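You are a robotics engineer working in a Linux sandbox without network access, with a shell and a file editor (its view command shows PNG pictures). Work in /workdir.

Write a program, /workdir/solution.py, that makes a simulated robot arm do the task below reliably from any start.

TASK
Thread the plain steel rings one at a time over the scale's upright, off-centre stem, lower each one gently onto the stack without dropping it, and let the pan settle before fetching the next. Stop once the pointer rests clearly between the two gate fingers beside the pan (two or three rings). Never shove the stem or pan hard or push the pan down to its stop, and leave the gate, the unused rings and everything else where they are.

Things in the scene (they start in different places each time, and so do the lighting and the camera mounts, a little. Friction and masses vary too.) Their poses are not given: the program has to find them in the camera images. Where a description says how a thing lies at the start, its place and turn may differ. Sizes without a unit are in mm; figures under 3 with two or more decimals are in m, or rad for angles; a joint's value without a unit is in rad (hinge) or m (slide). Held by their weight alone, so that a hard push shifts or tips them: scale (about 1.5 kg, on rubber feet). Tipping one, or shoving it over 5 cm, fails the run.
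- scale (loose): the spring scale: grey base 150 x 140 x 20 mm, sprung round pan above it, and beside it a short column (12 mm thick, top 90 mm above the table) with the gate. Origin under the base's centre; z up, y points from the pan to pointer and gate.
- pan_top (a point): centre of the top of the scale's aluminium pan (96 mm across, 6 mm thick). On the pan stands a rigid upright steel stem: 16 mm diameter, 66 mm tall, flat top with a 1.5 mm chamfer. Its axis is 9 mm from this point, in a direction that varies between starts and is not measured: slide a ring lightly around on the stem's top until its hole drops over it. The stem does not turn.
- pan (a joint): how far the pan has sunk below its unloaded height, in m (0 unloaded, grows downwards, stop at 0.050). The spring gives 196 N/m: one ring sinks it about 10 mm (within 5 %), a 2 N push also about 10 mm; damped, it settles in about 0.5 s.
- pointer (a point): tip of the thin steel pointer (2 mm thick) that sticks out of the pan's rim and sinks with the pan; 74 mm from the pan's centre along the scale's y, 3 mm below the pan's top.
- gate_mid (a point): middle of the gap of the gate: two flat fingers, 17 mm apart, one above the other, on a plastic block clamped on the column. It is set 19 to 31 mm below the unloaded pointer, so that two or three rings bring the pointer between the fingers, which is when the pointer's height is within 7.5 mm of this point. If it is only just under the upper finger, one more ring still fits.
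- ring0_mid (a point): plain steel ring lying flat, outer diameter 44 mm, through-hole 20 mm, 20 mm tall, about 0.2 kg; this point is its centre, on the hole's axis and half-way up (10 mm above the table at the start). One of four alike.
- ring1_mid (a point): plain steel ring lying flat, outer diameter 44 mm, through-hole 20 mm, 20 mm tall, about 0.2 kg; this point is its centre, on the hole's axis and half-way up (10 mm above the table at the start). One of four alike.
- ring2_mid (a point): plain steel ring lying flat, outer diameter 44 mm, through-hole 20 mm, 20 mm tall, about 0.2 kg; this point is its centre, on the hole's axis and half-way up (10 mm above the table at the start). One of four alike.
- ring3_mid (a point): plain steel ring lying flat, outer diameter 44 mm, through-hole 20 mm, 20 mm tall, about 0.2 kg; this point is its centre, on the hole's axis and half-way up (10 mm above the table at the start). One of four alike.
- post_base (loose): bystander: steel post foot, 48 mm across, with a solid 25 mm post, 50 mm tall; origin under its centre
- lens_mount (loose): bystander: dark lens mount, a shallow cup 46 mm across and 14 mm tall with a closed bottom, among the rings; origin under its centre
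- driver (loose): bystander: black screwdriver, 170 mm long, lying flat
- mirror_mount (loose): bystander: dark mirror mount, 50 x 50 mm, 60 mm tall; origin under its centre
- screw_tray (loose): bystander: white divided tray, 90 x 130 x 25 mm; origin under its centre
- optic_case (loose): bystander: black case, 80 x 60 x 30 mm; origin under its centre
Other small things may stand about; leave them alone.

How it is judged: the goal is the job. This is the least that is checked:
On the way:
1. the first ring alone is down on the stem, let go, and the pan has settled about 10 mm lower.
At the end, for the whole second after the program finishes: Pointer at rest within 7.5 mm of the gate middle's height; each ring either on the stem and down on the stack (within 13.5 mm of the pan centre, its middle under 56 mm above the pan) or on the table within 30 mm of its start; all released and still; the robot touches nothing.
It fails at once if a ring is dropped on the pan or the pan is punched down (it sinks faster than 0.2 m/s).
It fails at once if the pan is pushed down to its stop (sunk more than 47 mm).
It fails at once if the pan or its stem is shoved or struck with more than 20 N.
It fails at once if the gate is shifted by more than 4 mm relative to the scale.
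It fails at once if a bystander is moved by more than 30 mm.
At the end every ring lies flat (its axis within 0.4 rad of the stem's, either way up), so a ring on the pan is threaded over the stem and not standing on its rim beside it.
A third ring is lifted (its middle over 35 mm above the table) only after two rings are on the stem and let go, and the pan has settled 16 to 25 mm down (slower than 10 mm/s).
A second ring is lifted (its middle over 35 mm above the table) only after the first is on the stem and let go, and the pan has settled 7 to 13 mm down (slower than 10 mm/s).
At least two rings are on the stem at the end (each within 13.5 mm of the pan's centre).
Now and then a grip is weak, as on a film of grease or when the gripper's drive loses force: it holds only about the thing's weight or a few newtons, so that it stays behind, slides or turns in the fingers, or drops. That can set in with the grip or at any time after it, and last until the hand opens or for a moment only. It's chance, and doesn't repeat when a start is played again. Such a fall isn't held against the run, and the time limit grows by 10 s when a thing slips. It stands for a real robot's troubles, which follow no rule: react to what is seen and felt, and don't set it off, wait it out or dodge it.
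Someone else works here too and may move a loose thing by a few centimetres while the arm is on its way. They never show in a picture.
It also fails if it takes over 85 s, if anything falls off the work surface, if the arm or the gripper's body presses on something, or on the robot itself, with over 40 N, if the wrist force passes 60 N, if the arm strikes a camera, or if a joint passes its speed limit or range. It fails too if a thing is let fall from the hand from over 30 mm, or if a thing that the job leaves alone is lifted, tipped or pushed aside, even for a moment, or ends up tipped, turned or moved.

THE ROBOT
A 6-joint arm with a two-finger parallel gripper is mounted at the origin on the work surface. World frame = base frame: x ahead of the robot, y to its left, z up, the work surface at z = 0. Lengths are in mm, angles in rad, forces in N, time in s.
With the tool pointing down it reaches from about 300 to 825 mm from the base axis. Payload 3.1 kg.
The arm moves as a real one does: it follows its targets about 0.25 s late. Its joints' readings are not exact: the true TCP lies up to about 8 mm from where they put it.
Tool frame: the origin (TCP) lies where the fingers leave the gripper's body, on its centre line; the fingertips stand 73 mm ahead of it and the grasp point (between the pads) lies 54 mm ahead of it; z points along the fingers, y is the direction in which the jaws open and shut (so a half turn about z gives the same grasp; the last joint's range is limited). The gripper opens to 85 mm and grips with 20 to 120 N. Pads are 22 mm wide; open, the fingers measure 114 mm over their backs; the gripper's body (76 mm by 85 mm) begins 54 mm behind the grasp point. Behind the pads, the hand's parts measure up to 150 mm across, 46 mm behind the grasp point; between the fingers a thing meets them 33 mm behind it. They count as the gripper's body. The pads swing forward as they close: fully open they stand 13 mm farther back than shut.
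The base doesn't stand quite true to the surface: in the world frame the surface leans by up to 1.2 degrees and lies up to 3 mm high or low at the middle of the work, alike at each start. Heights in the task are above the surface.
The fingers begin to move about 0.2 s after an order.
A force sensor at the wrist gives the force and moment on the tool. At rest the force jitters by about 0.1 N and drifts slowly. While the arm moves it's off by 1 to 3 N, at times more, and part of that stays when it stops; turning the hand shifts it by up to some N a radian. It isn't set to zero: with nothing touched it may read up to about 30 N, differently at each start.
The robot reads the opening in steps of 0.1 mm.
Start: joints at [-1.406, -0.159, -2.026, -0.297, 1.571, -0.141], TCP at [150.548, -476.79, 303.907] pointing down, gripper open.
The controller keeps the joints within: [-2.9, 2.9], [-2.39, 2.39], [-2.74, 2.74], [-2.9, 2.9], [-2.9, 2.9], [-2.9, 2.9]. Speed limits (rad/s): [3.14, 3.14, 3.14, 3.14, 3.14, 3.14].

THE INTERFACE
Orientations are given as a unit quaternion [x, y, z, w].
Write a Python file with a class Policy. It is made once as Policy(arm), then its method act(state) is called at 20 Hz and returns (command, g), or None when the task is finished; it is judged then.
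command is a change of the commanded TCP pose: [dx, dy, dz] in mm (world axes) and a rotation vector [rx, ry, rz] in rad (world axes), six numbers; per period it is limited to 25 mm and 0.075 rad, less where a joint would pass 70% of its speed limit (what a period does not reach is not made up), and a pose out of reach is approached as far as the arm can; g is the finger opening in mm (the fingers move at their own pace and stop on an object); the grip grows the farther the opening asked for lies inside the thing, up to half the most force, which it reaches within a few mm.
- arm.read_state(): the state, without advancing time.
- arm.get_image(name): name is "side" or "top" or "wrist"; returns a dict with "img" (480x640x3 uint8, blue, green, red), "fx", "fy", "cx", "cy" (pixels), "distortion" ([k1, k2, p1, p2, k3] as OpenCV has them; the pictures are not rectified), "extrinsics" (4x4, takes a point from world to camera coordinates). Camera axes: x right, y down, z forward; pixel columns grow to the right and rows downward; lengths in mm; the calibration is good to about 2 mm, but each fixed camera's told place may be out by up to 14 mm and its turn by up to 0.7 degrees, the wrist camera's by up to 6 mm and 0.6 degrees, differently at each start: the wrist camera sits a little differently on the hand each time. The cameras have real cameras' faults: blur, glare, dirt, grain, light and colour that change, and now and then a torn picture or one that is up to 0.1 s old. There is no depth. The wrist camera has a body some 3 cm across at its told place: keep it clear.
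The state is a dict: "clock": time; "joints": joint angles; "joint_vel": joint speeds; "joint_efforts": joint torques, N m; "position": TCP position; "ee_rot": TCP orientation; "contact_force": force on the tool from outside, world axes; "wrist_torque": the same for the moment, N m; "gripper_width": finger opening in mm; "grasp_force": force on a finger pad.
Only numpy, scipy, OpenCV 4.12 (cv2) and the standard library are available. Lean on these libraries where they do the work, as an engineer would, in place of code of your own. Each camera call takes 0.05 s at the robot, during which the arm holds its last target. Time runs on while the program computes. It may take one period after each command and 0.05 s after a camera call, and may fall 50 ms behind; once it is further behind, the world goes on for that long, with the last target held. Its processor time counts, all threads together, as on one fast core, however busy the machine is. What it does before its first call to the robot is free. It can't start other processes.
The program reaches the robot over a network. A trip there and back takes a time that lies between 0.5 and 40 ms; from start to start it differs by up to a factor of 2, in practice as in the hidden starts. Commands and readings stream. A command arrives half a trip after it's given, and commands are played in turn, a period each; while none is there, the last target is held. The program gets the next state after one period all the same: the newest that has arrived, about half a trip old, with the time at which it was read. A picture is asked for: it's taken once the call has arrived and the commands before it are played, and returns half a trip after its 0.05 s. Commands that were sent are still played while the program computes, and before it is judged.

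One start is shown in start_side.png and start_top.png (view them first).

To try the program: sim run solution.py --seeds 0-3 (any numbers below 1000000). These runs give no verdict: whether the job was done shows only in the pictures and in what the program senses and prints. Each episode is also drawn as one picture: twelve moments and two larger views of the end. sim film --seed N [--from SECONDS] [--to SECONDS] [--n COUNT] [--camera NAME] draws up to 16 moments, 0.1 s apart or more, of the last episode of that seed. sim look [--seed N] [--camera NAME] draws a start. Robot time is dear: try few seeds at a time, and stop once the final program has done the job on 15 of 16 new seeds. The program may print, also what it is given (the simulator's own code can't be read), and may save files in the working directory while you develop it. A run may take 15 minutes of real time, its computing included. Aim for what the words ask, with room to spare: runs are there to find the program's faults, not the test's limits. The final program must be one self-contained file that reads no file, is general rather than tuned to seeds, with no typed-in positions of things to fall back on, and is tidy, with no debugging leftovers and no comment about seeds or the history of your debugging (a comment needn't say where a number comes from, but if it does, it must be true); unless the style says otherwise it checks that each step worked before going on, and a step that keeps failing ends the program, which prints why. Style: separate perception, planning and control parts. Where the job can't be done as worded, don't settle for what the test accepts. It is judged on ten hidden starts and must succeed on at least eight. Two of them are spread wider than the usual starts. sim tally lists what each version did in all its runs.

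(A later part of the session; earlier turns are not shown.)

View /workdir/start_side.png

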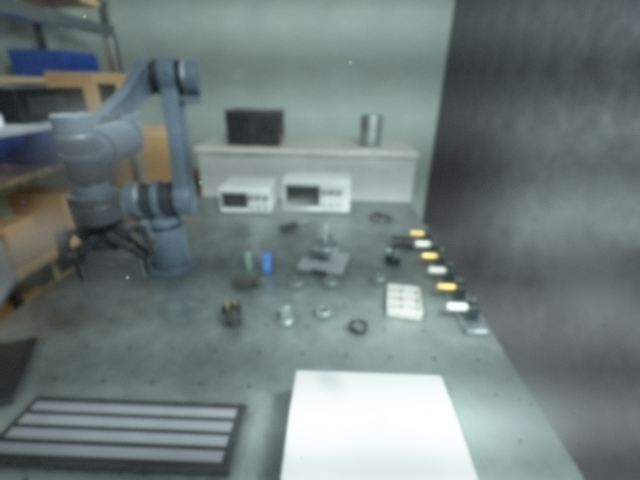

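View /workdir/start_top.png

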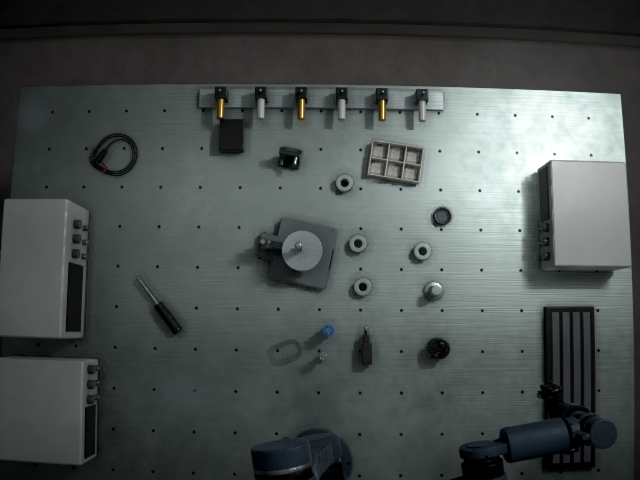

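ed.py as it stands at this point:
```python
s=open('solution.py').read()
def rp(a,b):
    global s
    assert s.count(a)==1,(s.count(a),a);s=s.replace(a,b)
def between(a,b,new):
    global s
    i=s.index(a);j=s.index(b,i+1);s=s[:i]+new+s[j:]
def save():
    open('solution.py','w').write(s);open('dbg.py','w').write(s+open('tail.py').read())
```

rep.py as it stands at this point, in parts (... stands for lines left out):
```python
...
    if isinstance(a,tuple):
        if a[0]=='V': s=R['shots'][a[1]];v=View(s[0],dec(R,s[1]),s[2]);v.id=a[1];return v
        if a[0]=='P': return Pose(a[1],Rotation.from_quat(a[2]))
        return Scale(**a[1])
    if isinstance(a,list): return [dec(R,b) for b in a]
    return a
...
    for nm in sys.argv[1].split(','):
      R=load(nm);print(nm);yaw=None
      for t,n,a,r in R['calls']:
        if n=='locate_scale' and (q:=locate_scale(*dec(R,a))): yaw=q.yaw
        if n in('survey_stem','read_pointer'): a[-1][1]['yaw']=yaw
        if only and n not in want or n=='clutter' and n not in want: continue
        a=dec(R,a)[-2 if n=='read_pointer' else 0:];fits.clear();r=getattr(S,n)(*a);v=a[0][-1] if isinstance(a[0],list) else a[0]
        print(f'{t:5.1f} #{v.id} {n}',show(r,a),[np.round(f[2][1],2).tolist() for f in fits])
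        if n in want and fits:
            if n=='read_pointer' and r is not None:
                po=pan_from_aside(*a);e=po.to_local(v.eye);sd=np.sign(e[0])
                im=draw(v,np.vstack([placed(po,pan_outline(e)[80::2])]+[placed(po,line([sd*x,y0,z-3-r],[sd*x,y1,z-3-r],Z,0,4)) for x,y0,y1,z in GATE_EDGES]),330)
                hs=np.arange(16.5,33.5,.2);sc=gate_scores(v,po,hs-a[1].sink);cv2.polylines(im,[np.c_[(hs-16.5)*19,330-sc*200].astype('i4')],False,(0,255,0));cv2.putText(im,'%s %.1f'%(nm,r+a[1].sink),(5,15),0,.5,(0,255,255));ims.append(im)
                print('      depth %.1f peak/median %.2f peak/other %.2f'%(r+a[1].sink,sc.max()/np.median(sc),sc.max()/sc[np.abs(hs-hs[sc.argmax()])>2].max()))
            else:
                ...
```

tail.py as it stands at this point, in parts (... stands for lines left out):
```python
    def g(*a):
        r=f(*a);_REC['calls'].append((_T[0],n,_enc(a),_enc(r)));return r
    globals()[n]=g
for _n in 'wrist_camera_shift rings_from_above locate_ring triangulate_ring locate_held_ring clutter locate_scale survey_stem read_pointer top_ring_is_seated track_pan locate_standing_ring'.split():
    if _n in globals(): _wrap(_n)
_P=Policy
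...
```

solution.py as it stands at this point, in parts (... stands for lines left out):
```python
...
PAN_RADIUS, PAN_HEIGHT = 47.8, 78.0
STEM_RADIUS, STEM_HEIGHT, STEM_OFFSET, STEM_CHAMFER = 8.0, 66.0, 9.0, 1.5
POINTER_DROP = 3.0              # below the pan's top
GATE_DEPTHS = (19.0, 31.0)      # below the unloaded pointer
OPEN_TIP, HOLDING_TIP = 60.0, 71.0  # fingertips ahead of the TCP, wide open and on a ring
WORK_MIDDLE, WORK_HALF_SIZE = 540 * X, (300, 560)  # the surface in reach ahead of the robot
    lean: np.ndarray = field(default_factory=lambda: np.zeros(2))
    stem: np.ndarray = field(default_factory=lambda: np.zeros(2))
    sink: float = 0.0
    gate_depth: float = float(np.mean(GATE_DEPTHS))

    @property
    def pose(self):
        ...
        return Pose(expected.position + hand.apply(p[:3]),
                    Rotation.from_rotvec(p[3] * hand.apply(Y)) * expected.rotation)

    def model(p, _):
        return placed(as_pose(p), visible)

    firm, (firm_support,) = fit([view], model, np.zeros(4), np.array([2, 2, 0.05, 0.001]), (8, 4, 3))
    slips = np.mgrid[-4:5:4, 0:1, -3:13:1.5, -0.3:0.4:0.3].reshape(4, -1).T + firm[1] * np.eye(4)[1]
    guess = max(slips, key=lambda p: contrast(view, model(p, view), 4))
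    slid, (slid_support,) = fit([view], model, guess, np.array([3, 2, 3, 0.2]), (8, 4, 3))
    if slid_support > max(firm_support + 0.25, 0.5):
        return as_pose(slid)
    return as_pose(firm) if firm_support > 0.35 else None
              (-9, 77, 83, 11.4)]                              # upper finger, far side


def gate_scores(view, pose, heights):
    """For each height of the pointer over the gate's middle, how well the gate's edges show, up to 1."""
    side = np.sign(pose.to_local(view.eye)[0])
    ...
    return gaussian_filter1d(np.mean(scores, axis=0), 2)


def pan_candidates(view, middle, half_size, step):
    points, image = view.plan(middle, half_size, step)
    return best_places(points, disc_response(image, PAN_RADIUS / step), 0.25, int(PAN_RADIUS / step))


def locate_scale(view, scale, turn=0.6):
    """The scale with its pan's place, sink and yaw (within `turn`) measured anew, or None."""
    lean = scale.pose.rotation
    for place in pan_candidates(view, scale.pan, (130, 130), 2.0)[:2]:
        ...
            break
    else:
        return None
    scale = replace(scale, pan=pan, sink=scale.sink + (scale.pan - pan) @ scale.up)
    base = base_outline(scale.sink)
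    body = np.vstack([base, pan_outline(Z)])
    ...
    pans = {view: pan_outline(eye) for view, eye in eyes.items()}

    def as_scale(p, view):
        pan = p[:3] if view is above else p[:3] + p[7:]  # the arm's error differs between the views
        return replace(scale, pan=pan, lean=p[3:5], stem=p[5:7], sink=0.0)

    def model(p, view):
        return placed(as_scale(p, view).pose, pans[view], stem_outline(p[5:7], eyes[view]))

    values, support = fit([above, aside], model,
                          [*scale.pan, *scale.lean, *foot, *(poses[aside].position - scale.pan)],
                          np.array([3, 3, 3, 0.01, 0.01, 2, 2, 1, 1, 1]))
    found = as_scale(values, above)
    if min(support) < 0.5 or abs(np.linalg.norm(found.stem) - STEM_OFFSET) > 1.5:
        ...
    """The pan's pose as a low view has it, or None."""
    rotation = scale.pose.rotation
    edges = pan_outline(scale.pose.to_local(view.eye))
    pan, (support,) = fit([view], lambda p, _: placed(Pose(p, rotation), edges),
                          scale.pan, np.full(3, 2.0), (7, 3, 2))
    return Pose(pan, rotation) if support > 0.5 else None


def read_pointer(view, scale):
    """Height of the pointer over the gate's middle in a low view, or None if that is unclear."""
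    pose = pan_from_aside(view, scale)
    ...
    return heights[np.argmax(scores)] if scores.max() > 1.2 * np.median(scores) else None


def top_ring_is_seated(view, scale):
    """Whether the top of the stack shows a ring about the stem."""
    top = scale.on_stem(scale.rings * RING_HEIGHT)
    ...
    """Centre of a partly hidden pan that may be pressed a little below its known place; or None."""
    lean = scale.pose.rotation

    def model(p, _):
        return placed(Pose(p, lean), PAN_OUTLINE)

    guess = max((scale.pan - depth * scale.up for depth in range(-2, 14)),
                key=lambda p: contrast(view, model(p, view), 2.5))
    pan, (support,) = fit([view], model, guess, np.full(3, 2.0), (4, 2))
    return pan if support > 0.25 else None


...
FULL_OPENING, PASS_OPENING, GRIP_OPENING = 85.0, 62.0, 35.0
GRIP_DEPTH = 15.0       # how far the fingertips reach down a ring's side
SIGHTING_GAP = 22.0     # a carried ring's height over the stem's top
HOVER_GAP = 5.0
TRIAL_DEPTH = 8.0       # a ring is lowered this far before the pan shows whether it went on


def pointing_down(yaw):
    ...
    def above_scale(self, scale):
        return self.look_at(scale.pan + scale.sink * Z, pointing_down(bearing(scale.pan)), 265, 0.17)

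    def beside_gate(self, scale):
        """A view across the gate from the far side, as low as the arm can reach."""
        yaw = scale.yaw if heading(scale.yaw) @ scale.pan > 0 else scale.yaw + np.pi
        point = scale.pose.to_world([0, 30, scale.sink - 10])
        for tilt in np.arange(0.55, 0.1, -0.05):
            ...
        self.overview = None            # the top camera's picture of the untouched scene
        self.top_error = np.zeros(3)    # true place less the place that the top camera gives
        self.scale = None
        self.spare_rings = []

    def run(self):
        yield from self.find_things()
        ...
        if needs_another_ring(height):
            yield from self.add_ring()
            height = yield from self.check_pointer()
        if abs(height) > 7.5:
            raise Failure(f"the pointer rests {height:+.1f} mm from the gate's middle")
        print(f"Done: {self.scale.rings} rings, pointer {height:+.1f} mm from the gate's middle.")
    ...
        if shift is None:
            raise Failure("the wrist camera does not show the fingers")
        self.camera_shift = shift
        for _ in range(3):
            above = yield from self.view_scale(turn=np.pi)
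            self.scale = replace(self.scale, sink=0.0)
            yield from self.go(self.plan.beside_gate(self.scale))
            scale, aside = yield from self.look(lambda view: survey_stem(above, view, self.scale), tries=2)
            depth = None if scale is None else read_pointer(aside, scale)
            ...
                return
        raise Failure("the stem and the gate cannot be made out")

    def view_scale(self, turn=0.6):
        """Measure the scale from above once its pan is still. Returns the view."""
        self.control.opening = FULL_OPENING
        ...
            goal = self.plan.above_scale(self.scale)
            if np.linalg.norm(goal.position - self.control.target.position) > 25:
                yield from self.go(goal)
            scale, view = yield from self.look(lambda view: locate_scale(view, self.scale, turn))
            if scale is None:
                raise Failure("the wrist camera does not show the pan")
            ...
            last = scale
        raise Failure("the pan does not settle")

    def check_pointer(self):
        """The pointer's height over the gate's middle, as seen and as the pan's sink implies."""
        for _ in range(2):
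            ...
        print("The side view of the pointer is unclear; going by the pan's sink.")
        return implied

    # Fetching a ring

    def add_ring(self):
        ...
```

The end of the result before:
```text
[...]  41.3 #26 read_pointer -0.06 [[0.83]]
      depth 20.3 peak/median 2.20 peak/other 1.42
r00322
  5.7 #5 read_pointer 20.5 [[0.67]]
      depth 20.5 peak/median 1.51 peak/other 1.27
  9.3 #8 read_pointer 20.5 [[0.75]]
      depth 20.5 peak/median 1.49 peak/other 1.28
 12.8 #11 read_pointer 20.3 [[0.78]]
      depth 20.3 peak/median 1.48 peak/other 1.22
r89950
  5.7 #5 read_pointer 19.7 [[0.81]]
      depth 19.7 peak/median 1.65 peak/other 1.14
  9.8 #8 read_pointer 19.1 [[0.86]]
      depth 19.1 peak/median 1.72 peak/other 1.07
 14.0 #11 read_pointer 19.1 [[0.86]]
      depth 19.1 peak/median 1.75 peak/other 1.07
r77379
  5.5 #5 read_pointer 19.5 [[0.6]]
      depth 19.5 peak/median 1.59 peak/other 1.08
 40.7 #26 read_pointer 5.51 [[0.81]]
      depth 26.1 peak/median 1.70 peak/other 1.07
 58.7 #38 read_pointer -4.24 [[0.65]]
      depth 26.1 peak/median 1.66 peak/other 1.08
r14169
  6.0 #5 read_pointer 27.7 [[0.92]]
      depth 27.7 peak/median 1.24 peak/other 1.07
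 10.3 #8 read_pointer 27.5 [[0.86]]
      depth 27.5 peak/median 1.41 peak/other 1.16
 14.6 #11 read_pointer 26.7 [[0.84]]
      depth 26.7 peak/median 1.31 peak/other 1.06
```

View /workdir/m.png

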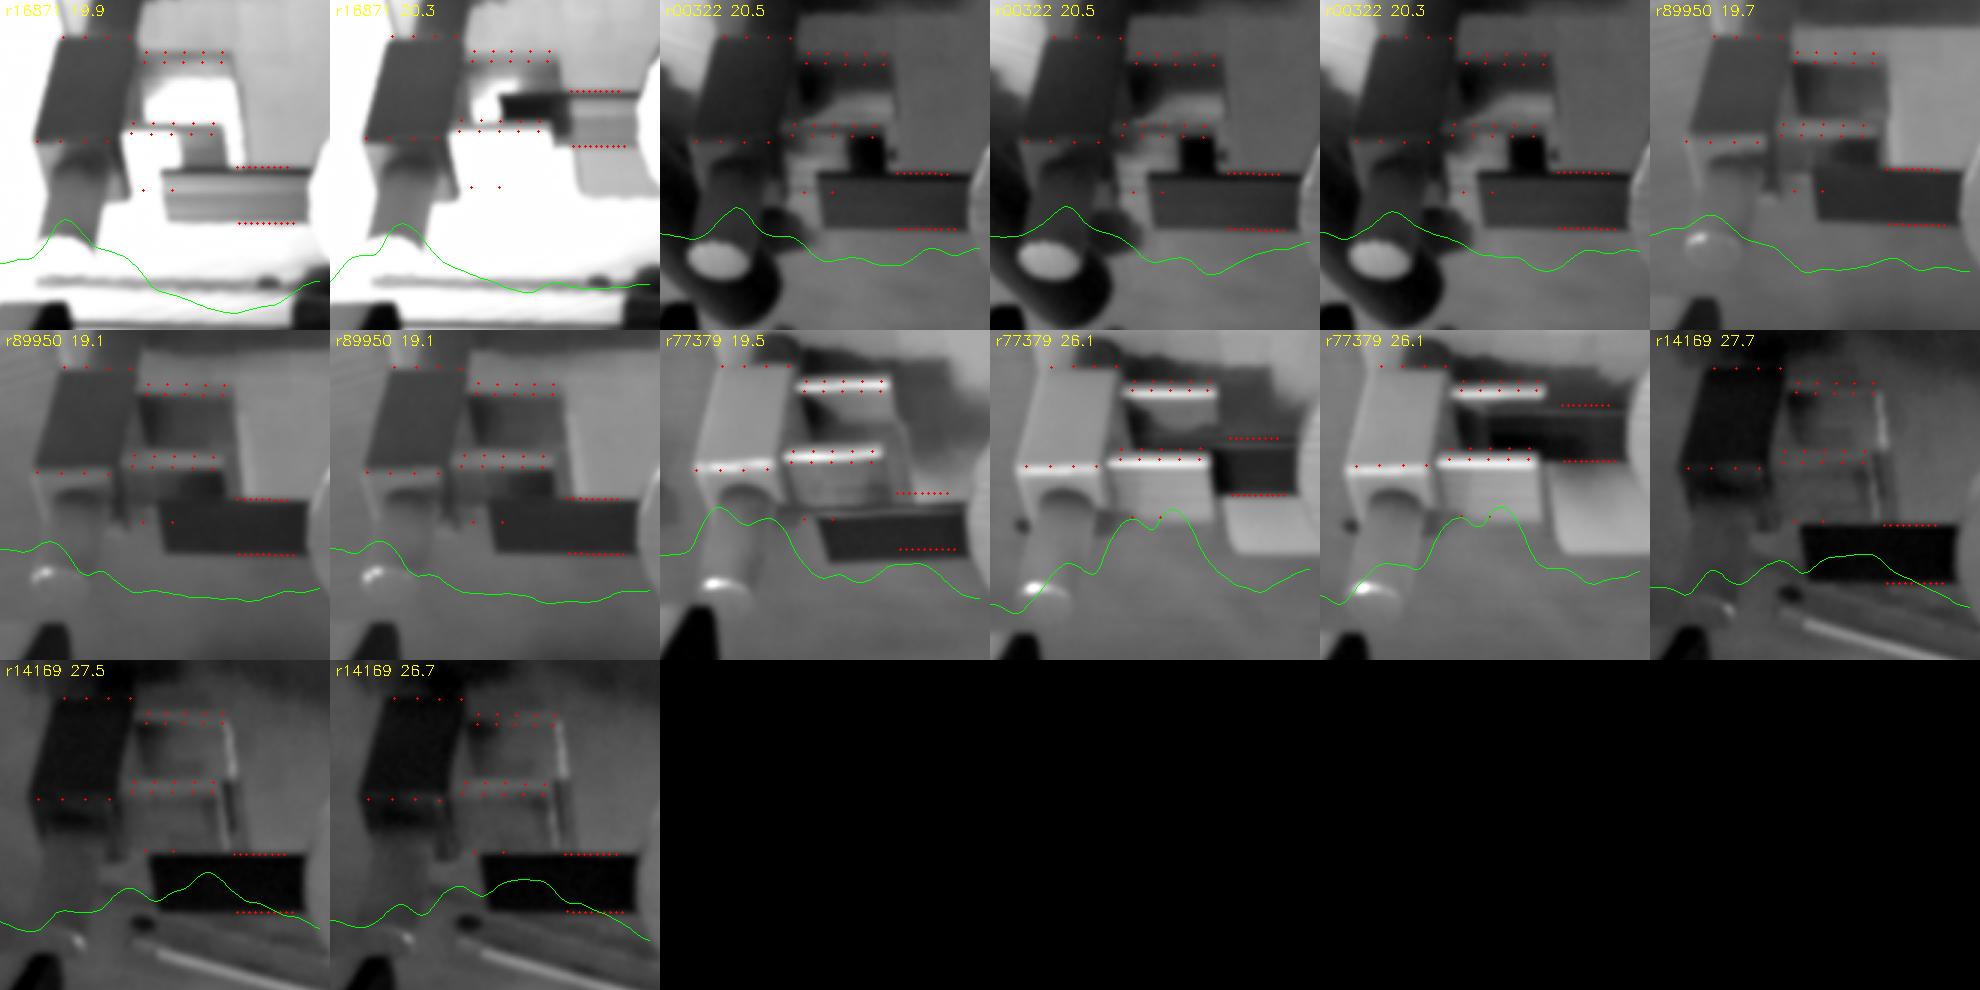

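```bash
cd /workdir; python3 - <<'E'
from ed import *
rp("GATE_DEPTHS = (19.0, 31.0)      # below the unloaded pointer","GATE_DEPTHS = np.arange(17.0, 33.0, 0.2)  # where to look for the gate, below the unloaded pointer\nGATE_TOLERANCE = 7.5")
rp("    gate_depth: float = float(np.mean(GATE_DEPTHS))\n","")
between("def gate_scores","def pan_candidates","")
between("def read_pointer","def top_ring_is_seated",'''def gate_scores(view, scale):
    """For each of GATE_DEPTHS, how well the gate's edges show there in a low view; or None."""
    pose = pan_from_aside(view, scale)
    if pose is None:
        return None
    side = np.sign(pose.to_local(view.eye)[0])
    image = np.log(view.colour.astype(np.float32) + 15)
    pointer = np.mgrid[-9:10:18, 48:78:29, -5:0:4].reshape(3, -1).T
    cv2.fillConvexPoly(image, cv2.convexHull(view.project(pose.to_world(pointer)).round().astype(np.int32)),
                       (np.nan,) * 3)
    drops = POINTER_DROP + GATE_DEPTHS - scale.sink
    scores = []
    for x, y_from, y_to, z in GATE_EDGES:
        edge = np.linspace([side * x, y_from, z], [side * x, y_to, z], 24)
        points = (edge - drops[:, None, None] * Z).reshape(-1, 3)
        over, under = (cv2.remap(image, view.project(pose.to_world(points + dz * Z))[None].astype(np.float32),
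                                 None, cv2.INTER_LINEAR) for dz in (0.7, -0.7))
        steps = np.linalg.norm((over - under).reshape(len(drops), 2, -1, 3).mean(axis=2), axis=-1)
        scores.append(steps / (steps + 0.12))
    scores = np.hstack(scores)
    return gaussian_filter1d(np.nan_to_num(scores, nan=np.nanmean(scores)).mean(axis=1), 4)


def gate_depth(scores):
    """The best supported depth of the gate, and whether it stands out from all unlike ones."""
    depth = GATE_DEPTHS[np.argmax(scores)]
    return depth, scores.max() > 1.15 * scores[np.abs(GATE_DEPTHS - depth) > 3.5].max()


''')
rp('''    pan, (support,) = fit([view], lambda p, _: placed(Pose(p, rotation), edges),
                          scale.pan, np.full(3, 2.0), (7, 3, 2))
''','''
    def model(p, _):
        return placed(Pose(p, rotation), edges)

    trials = scale.pan + np.mgrid[-6:7:2, -8:9:2].reshape(2, -1).T @ view.axes[:2]
    guess = max(trials, key=lambda p: contrast(view, model(p, view), 2.5))
    pan, (support,) = fit([view], model, guess, np.full(3, 2.0), (4, 2))
''')
rp("p[:3] + p[7:]  #","p[:3] + p[8:]  #")
rp("lean=p[3:5], stem=p[5:7], sink=0.0","lean=p[3:5], stem=p[5:7], yaw=p[7], sink=0.0")
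rp("*foot, *(poses","*foot, scale.yaw, *(poses")
rp("0.01, 0.01, 2, 2, 1, 1, 1","0.005, 0.005, 2, 2, 0.02, 1, 1, 1")
rp('''        for _ in range(3):
            above = yield from self.view_scale(turn=np.pi)
''','''        for swing in GATE_VIEW_SWINGS:
            above = yield from self.view_scale(unloaded=True)
''')
between("            self.scale = replace(self.scale, sink=0.0)\n","    def view_scale",'''            yield from self.go(self.plan.beside_gate(self.scale, swing))
            scale, aside = yield from self.look(lambda view: survey_stem(above, view, self.scale), tries=2)
            if scale is not None:
                self.scale = scale
                self.top_error = scale.pan - rough
                self.weigh_gate(aside)
                return
        raise Failure("the stem cannot be made out")

''')
rp("def view_scale(self, turn=0.6)","def view_scale(self, unloaded=False)")
rp("locate_scale(view, self.scale, turn))","locate_scale(view, self.scale, unloaded))")
rp("def locate_scale(view, scale, turn=0.6)","def locate_scale(view, scale, unloaded=False)")
rp('''sink and yaw (within `turn`) measured anew, or None."""''','''sink and yaw measured anew, or None.

    An `unloaded` scale is one not yet surveyed: its sink is nil and its yaw may be any.
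    """''')
rp("sink=scale.sink + (scale.pan - pan) @ scale.up)","sink=0.0 if unloaded else scale.sink + scale.pan[2] - pan[2])\n    turn = np.pi if unloaded else 0.6")
between("    def check_pointer","    # Fetching",'''    def weigh_gate(self, view):
        """Add a low view to the evidence on the gate's depth. Returns its scores, or None."""
        scores = gate_scores(view, self.scale)
        if scores is not None:
            self.gate_evidence += scores
        return scores

    def check_pointer(self):
        """Look across the gate; returns the pointer's height over its middle."""
        for swing in GATE_VIEW_SWINGS:
            yield from self.go(self.plan.beside_gate(self.scale, swing))
            scores, _ = yield from self.look(self.weigh_gate)
            depth, clear = gate_depth(self.gate_evidence)
            if scores is None:
                yield from self.view_scale()
            elif clear:
                break
        else:
            if not self.gate_evidence.any():
                raise Failure("the gate cannot be made out")
            print("The gate shows only faintly; going by the best fit to all views of it.")
        return depth - self.scale.sink

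''')
rp("        self.spare_rings = []\n","        self.gate_evidence = np.zeros(len(GATE_DEPTHS))\n        self.spare_rings = []\n")
rp("abs(height) > 7.5","abs(height) > GATE_TOLERANCE")
rp('''    def beside_gate(self, scale):''','''    def beside_gate(self, scale, swing):''')
rp("yaw = scale.yaw if heading(scale.yaw) @ scale.pan > 0 else scale.yaw + np.pi","yaw = scale.yaw + (swing if heading(scale.yaw) @ scale.pan > 0 else np.pi - swing)")
rp("HOVER_GAP = 5.0\n","HOVER_GAP = 5.0\nGATE_VIEW_SWINGS = (0.0, 0.25, -0.25)  # directions to try, from square across the gate\n")
save()
r=open('rep.py').read()
r=r.replace("return Scale(**a[1])","return Scale(**{k:v for k,v in a[1].items() if k!='gate_depth'})")
r=r.replace("        if n=='locate_scale' and","        if n=='read_pointer': n='gate_scores';a=a[-2:]\n        if n=='locate_scale' and len(a)>2: a[2]=a[2]>.9\n        if n=='locate_scale' and")
r=r.replace("[-2 if n=='read_pointer' else 0:]","").replace("'survey_stem','read_pointer'","'survey_stem',").replace("if n=='read_pointer' and r is not None:","if n=='gate_scores' and r is not None:\n                sc=r;r=gate_depth(sc)[0]-a[1].sink")
r=r.replace("hs=np.arange(16.5,33.5,.2);sc=gate_scores(v,po,hs-a[1].sink)","hs=GATE_DEPTHS").replace(">2].max()",">3.5].max()").replace("show(r,a),[","show(r,a)[:0 if n=='gate_scores' else 300],[")
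open('rep.py','w').write(r)
E
sed -i 's/read_pointer/gate_scores/' tail.py; python3 -c "from ed import *;save()"
python3 rep.py r16871,r00322,r89950,r77379,r14169 survey_stem o ; python3 rep.py r16871,r00322,r89950,r77379,r14169 gate_scores o | grep -v '#'
```

```bash
cd /workdir; sim run dbg.py --seeds 4-7 | tee o.txt; N=$(grep -o 'r[0-9]\{5\}' o.txt|paste -sd,); python3 rep.py $N survey_stem,locate_held_ring,gate_scores o
```

View /workdir/m.png

```text
r16871
  6.0 #4 survey_stem pan [457.73 278.39  71.86] yaw -0.48 lean [0.42 0.7 ] stem [6.43 5.85] 8.69 sink 0.0 [[0.94], [0.89, 0.87]]
r00322
  5.5 #4 survey_stem pan [462.79 272.5   70.73] yaw 0.47 lean [-0.42  0.57] stem [0.11 8.35] 8.36 sink 0.0 [[0.66], [0.85, 0.61]]
  9.1 #7 survey_stem pan [462.84 272.61  70.55] yaw 0.47 lean [-0.52  1.62] stem [-1.13  8.96] 9.03 sink 0.0 [[0.76], [0.85, 0.65]]
 12.6 #10 survey_stem pan [462.8  272.62  70.68] yaw 0.47 lean [-0.34  1.32] stem [-0.74  8.88] 8.91 sink 0.0 [[0.78], [0.81, 0.67]]
r89950
  5.5 #4 survey_stem pan [528.06 195.85  70.5 ] yaw -0.39 lean [-0.38  0.7 ] stem [-7.47 -5.45] 9.24 sink 0.0 [[0.86], [0.86, 0.82]]
  9.6 #7 survey_stem pan [528.16 195.68  70.17] yaw -0.39 lean [-0.37  0.71] stem [-7.41 -5.34] 9.13 sink 0.0 [[0.84], [0.84, 0.84]]
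 13.8 #10 survey_stem pan [528.18 195.72  70.12] yaw -0.39 lean [-0.46  0.73] stem [-7.46 -5.46] 9.24 sink 0.0 [[0.86], [0.85, 0.81]]
r77379
  5.2 #4 survey_stem pan [462.1  183.17  70.83] yaw 0.10 lean [-0.04  1.12] stem [ 6.93 -5.88] 9.09 sink 0.0 [[0.93], [0.86, 0.79]]
r14169
  5.8 #4 survey_stem pan [523.37 265.01  70.37] yaw -0.40 lean [-0.08  0.99] stem [ 6.59 -6.5 ] 9.26 sink 0.0 [[0.92], [0.87, 0.88]]
 10.1 #7 survey_stem pan [523.41 264.91  70.4 ] yaw -0.40 lean [-0.07  0.67] stem [ 7.08 -6.3 ] 9.48 sink 0.0 [[0.87], [0.88, 0.87]]
 14.4 #10 survey_stem pan [523.46 264.92  70.33] yaw -0.40 lean [-0.04  0.85] stem [ 7.1 -6.1] 9.36 sink 0.0 [[0.86], [0.81, 0.81]]
r16871
      depth 19.8 peak/median 2.49 peak/other 1.90
      depth 20.0 peak/median 2.25 peak/other 1.83
r00322
      depth 20.8 peak/median 1.48 peak/other 1.19
      depth 20.8 peak/median 1.48 peak/other 1.22
      depth 20.6 peak/median 1.45 peak/other 1.19
r89950
      depth 19.2 peak/median 1.66 peak/other 1.54
      depth 19.4 peak/median 1.69 peak/other 1.46
      depth 19.4 peak/median 1.68 peak/other 1.47
r77379
      depth 26.0 peak/median 1.38 peak/other 1.21
      depth 26.0 peak/median 1.40 peak/other 1.27
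r14169
      depth 28.4 peak/median 1.17 peak/other 1.10
      depth 28.2 peak/median 1.20 peak/other 1.12
      depth 27.8 peak/median 1.19 peak/other 1.07
```

```text
seed 4: ran (59.39 s, 0.07 s of it while the program computed)
  peaks (forces smoothed over 0.04 s; joint_speed as a share of its limit): {'wrist_N': 5.17, 'joint_speed': 0.5}
  printed:
    REC r14169
    Done: 3 rings, pointer -2.7 mm from the gate's middle.
seed 5: ran (39.97 s, 0.12 s of it while the program computed)
  peaks (forces smoothed over 0.04 s; joint_speed as a share of its limit): {'wrist_N': 5.44, 'joint_speed': 0.64}
  printed:
    REC r31181
    Done: 2 rings, pointer -0.5 mm from the gate's middle.
seed 6: ran (61.1 s, 0.07 s of it while the program computed)
  peaks (forces smoothed over 0.04 s; joint_speed as a share of its limit): {'wrist_N': 5.14, 'joint_speed': 0.59}
  printed:
    REC r12318
    The gate shows only faintly; going by the best fit to all views of it.
    Done: 3 rings, pointer -2.8 mm from the gate's middle.
seed 7: ran (76.21 s, 0.12 s of it while the program computed)
  peaks (forces smoothed over 0.04 s; joint_speed as a share of its limit): {'wrist_N': 5.22, 'joint_speed': 0.62}
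  printed:
    REC r44046
    Done: 3 rings, pointer -3.8 mm from the gate's middle.
seed 4 drawn, picture: /workdir/pics/film_12_4.png
seed 5 drawn, picture: /workdir/pics/film_12_5.png
seed 6 drawn, picture: /workdir/pics/film_12_6.png
seed 7 drawn, picture: /workdir/pics/film_12_7.png
4 run
r14169
  5.8 #4 survey_stem pan [523.37 265.03  70.38] yaw -0.40 lean [-0.09  0.96] stem [ 6.65 -6.46] 9.27 sink 0.0 [[0.86], [0.87, 0.86]]
  5.9 #5 gate_scores  [[0.91]]
      depth 28.2 peak/median 1.20 peak/other 1.17
 14.4 #10 locate_held_ring held [-0.64  0.04 57.04] exp [-1.26  0.04 57.04] fits [array([ 0.61, -0.  ,  0.01,  0.  ]), array([0.25, 0.1 , 0.78, 0.01])] [[0.82], [0.79]]
 31.4 #19 locate_held_ring held [-0.58 -0.09 57.  ] exp [-1.41  0.01 56.99] fits [array([ 0.83, -0.1 ,  0.01,  0.  ]), array([0.2 , 0.04, 1.6 , 0.01])] [[0.67], [0.77]]
 40.2 #24 gate_scores  [[0.92]]
      depth 28.0 peak/median 1.19 peak/other 1.15
 50.1 #29 locate_held_ring held [ 0.45  0.16 56.8 ] exp [ 0.28  0.57 56.79] fits [array([ 0.17, -0.41,  0.01,  0.  ]), array([-0.04, -0.38,  0.41,  0.01])] [[0.8], [0.76]]
 58.0 #34 gate_scores  [[0.82]]
      depth 27.4 peak/median 1.37 peak/other 1.23
r31181
  5.3 #4 survey_stem pan [593.49 130.79  70.43] yaw -0.20 lean [-0.16  0.98] stem [-1.18 -9.26] 9.34 sink 0.0 [[0.93], [0.83, 0.88]]
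  5.5 #5 gate_scores  [[0.92]]
      depth 19.8 peak/median 1.47 peak/other 1.35
 14.2 #10 locate_held_ring held [ 0.31 -0.   56.99] exp [-0.57 -0.23 56.98] fits [array([ 0.88,  0.23,  0.01, -0.  ]), array([ 0.28,  0.38,  1.52, -0.03])] [[0.77], [0.89]]
 30.3 #19 locate_held_ring held [-1.51  0.33 57.31] exp [-0.3   0.01 57.33] fits [array([-1.21,  0.32, -0.02, -0.  ]), array([-0.48,  0.18, -1.13, -0.02])] [[0.74], [0.86]]
 38.6 #24 gate_scores  [[0.85]]
      depth 19.0 peak/median 1.73 peak/other 1.51
r12318
  5.6 #4 survey_stem pan [607.5  263.3   70.07] yaw -0.11 lean [0.04 1.39] stem [-1.26 -9.36] 9.45 sink 0.0 [[0.54], [0.96, 0.72]]
  5.7 #5 gate_scores  [[0.65]]
      depth 28.0 peak/median 1.50 peak/other 1.21
 13.9 #10 locate_held_ring held [-0.87  0.31 57.68] exp [-1.61  0.3  57.69] fits [array([ 0.74,  0.01, -0.01, -0.  ]), array([ 1.2 , -0.14, -0.99, -0.  ])] [[0.66], [0.7]]
 29.9 #19 locate_held_ring held [-0.55  0.16 56.96] exp [-1.36  0.12 56.96] fits [array([ 0.8 ,  0.04,  0.  , -0.  ]), array([ 0.77,  0.05,  0.21, -0.01])] [[0.74], [0.7]]
 38.1 #24 gate_scores  [[0.73]]
      depth 27.8 peak/median 1.25 peak/other 1.05
 39.4 #25 gate_scores  [[0.55]]
      depth 25.4 peak/median 1.18 peak/other 1.09
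 40.8 #26 gate_scores  [[0.84]]
      depth 28.2 peak/median 1.24 peak/other 1.12
 49.6 #31 locate_held_ring held [-1.18  0.46 57.14] exp [-1.48  0.06 57.14] fits [array([ 0.3 ,  0.39, -0.  , -0.  ]), array([ 0.86,  0.15, -1.27, -0.01])] [[0.69], [0.69]]
 57.1 #36 gate_scores  [[0.79]]
      depth 28.0 peak/median 1.42 peak/other 1.37
 58.3 #37 gate_scores  [[0.68]]
      depth 27.2 peak/median 1.23 peak/other 1.14
 59.7 #38 gate_scores  [[0.8]]
      depth 28.0 peak/median 1.36 peak/other 1.21
r44046
  5.4 #4 survey_stem pan [584.58 150.75  69.94] yaw -0.25 lean [0.12 1.31] stem [8.46 2.32] 8.77 sink 0.0 [[0.86], [0.89, 0.77]]
  5.5 #5 gate_scores  [[0.86]]
      depth 26.4 peak/median 1.43 peak/other 1.25
 14.5 #10 locate_held_ring held [-0.46  0.31 56.95] exp [-1.11  0.01 56.92] fits [array([ 0.65,  0.3 ,  0.03, -0.  ]), array([-0.23,  0.39,  2.43, -0.05])] [[0.61], [0.83]]
 32.3 #19 locate_held_ring held [-0.53  0.27 56.99] exp [-0.29  0.25 56.97] fits [array([-0.24,  0.01,  0.02, -0.  ]), array([-1.22,  0.05,  2.91, -0.02])] [[0.65], [0.78]]
 41.0 #24 gate_scores  [[0.72]]
      depth 25.4 peak/median 1.31 peak/other 1.30
 63.2 #35 locate_held_ring held [-1.4   0.27 56.98] exp [-1.26 -0.1  56.96] fits [array([-0.14,  0.37,  0.02, -0.  ]), array([-1.18,  0.44,  2.41, -0.01])] [[0.6], [0.75]]
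 70.9 #40 gate_scores  [[0.44]]
 71.0 #41 gate_scores  [[0.43]]
 71.2 #42 gate_scores  [[0.47]]
 74.8 #45 gate_scores  [[0.83]]
      depth 25.2 peak/median 1.48 peak/other 1.45
```

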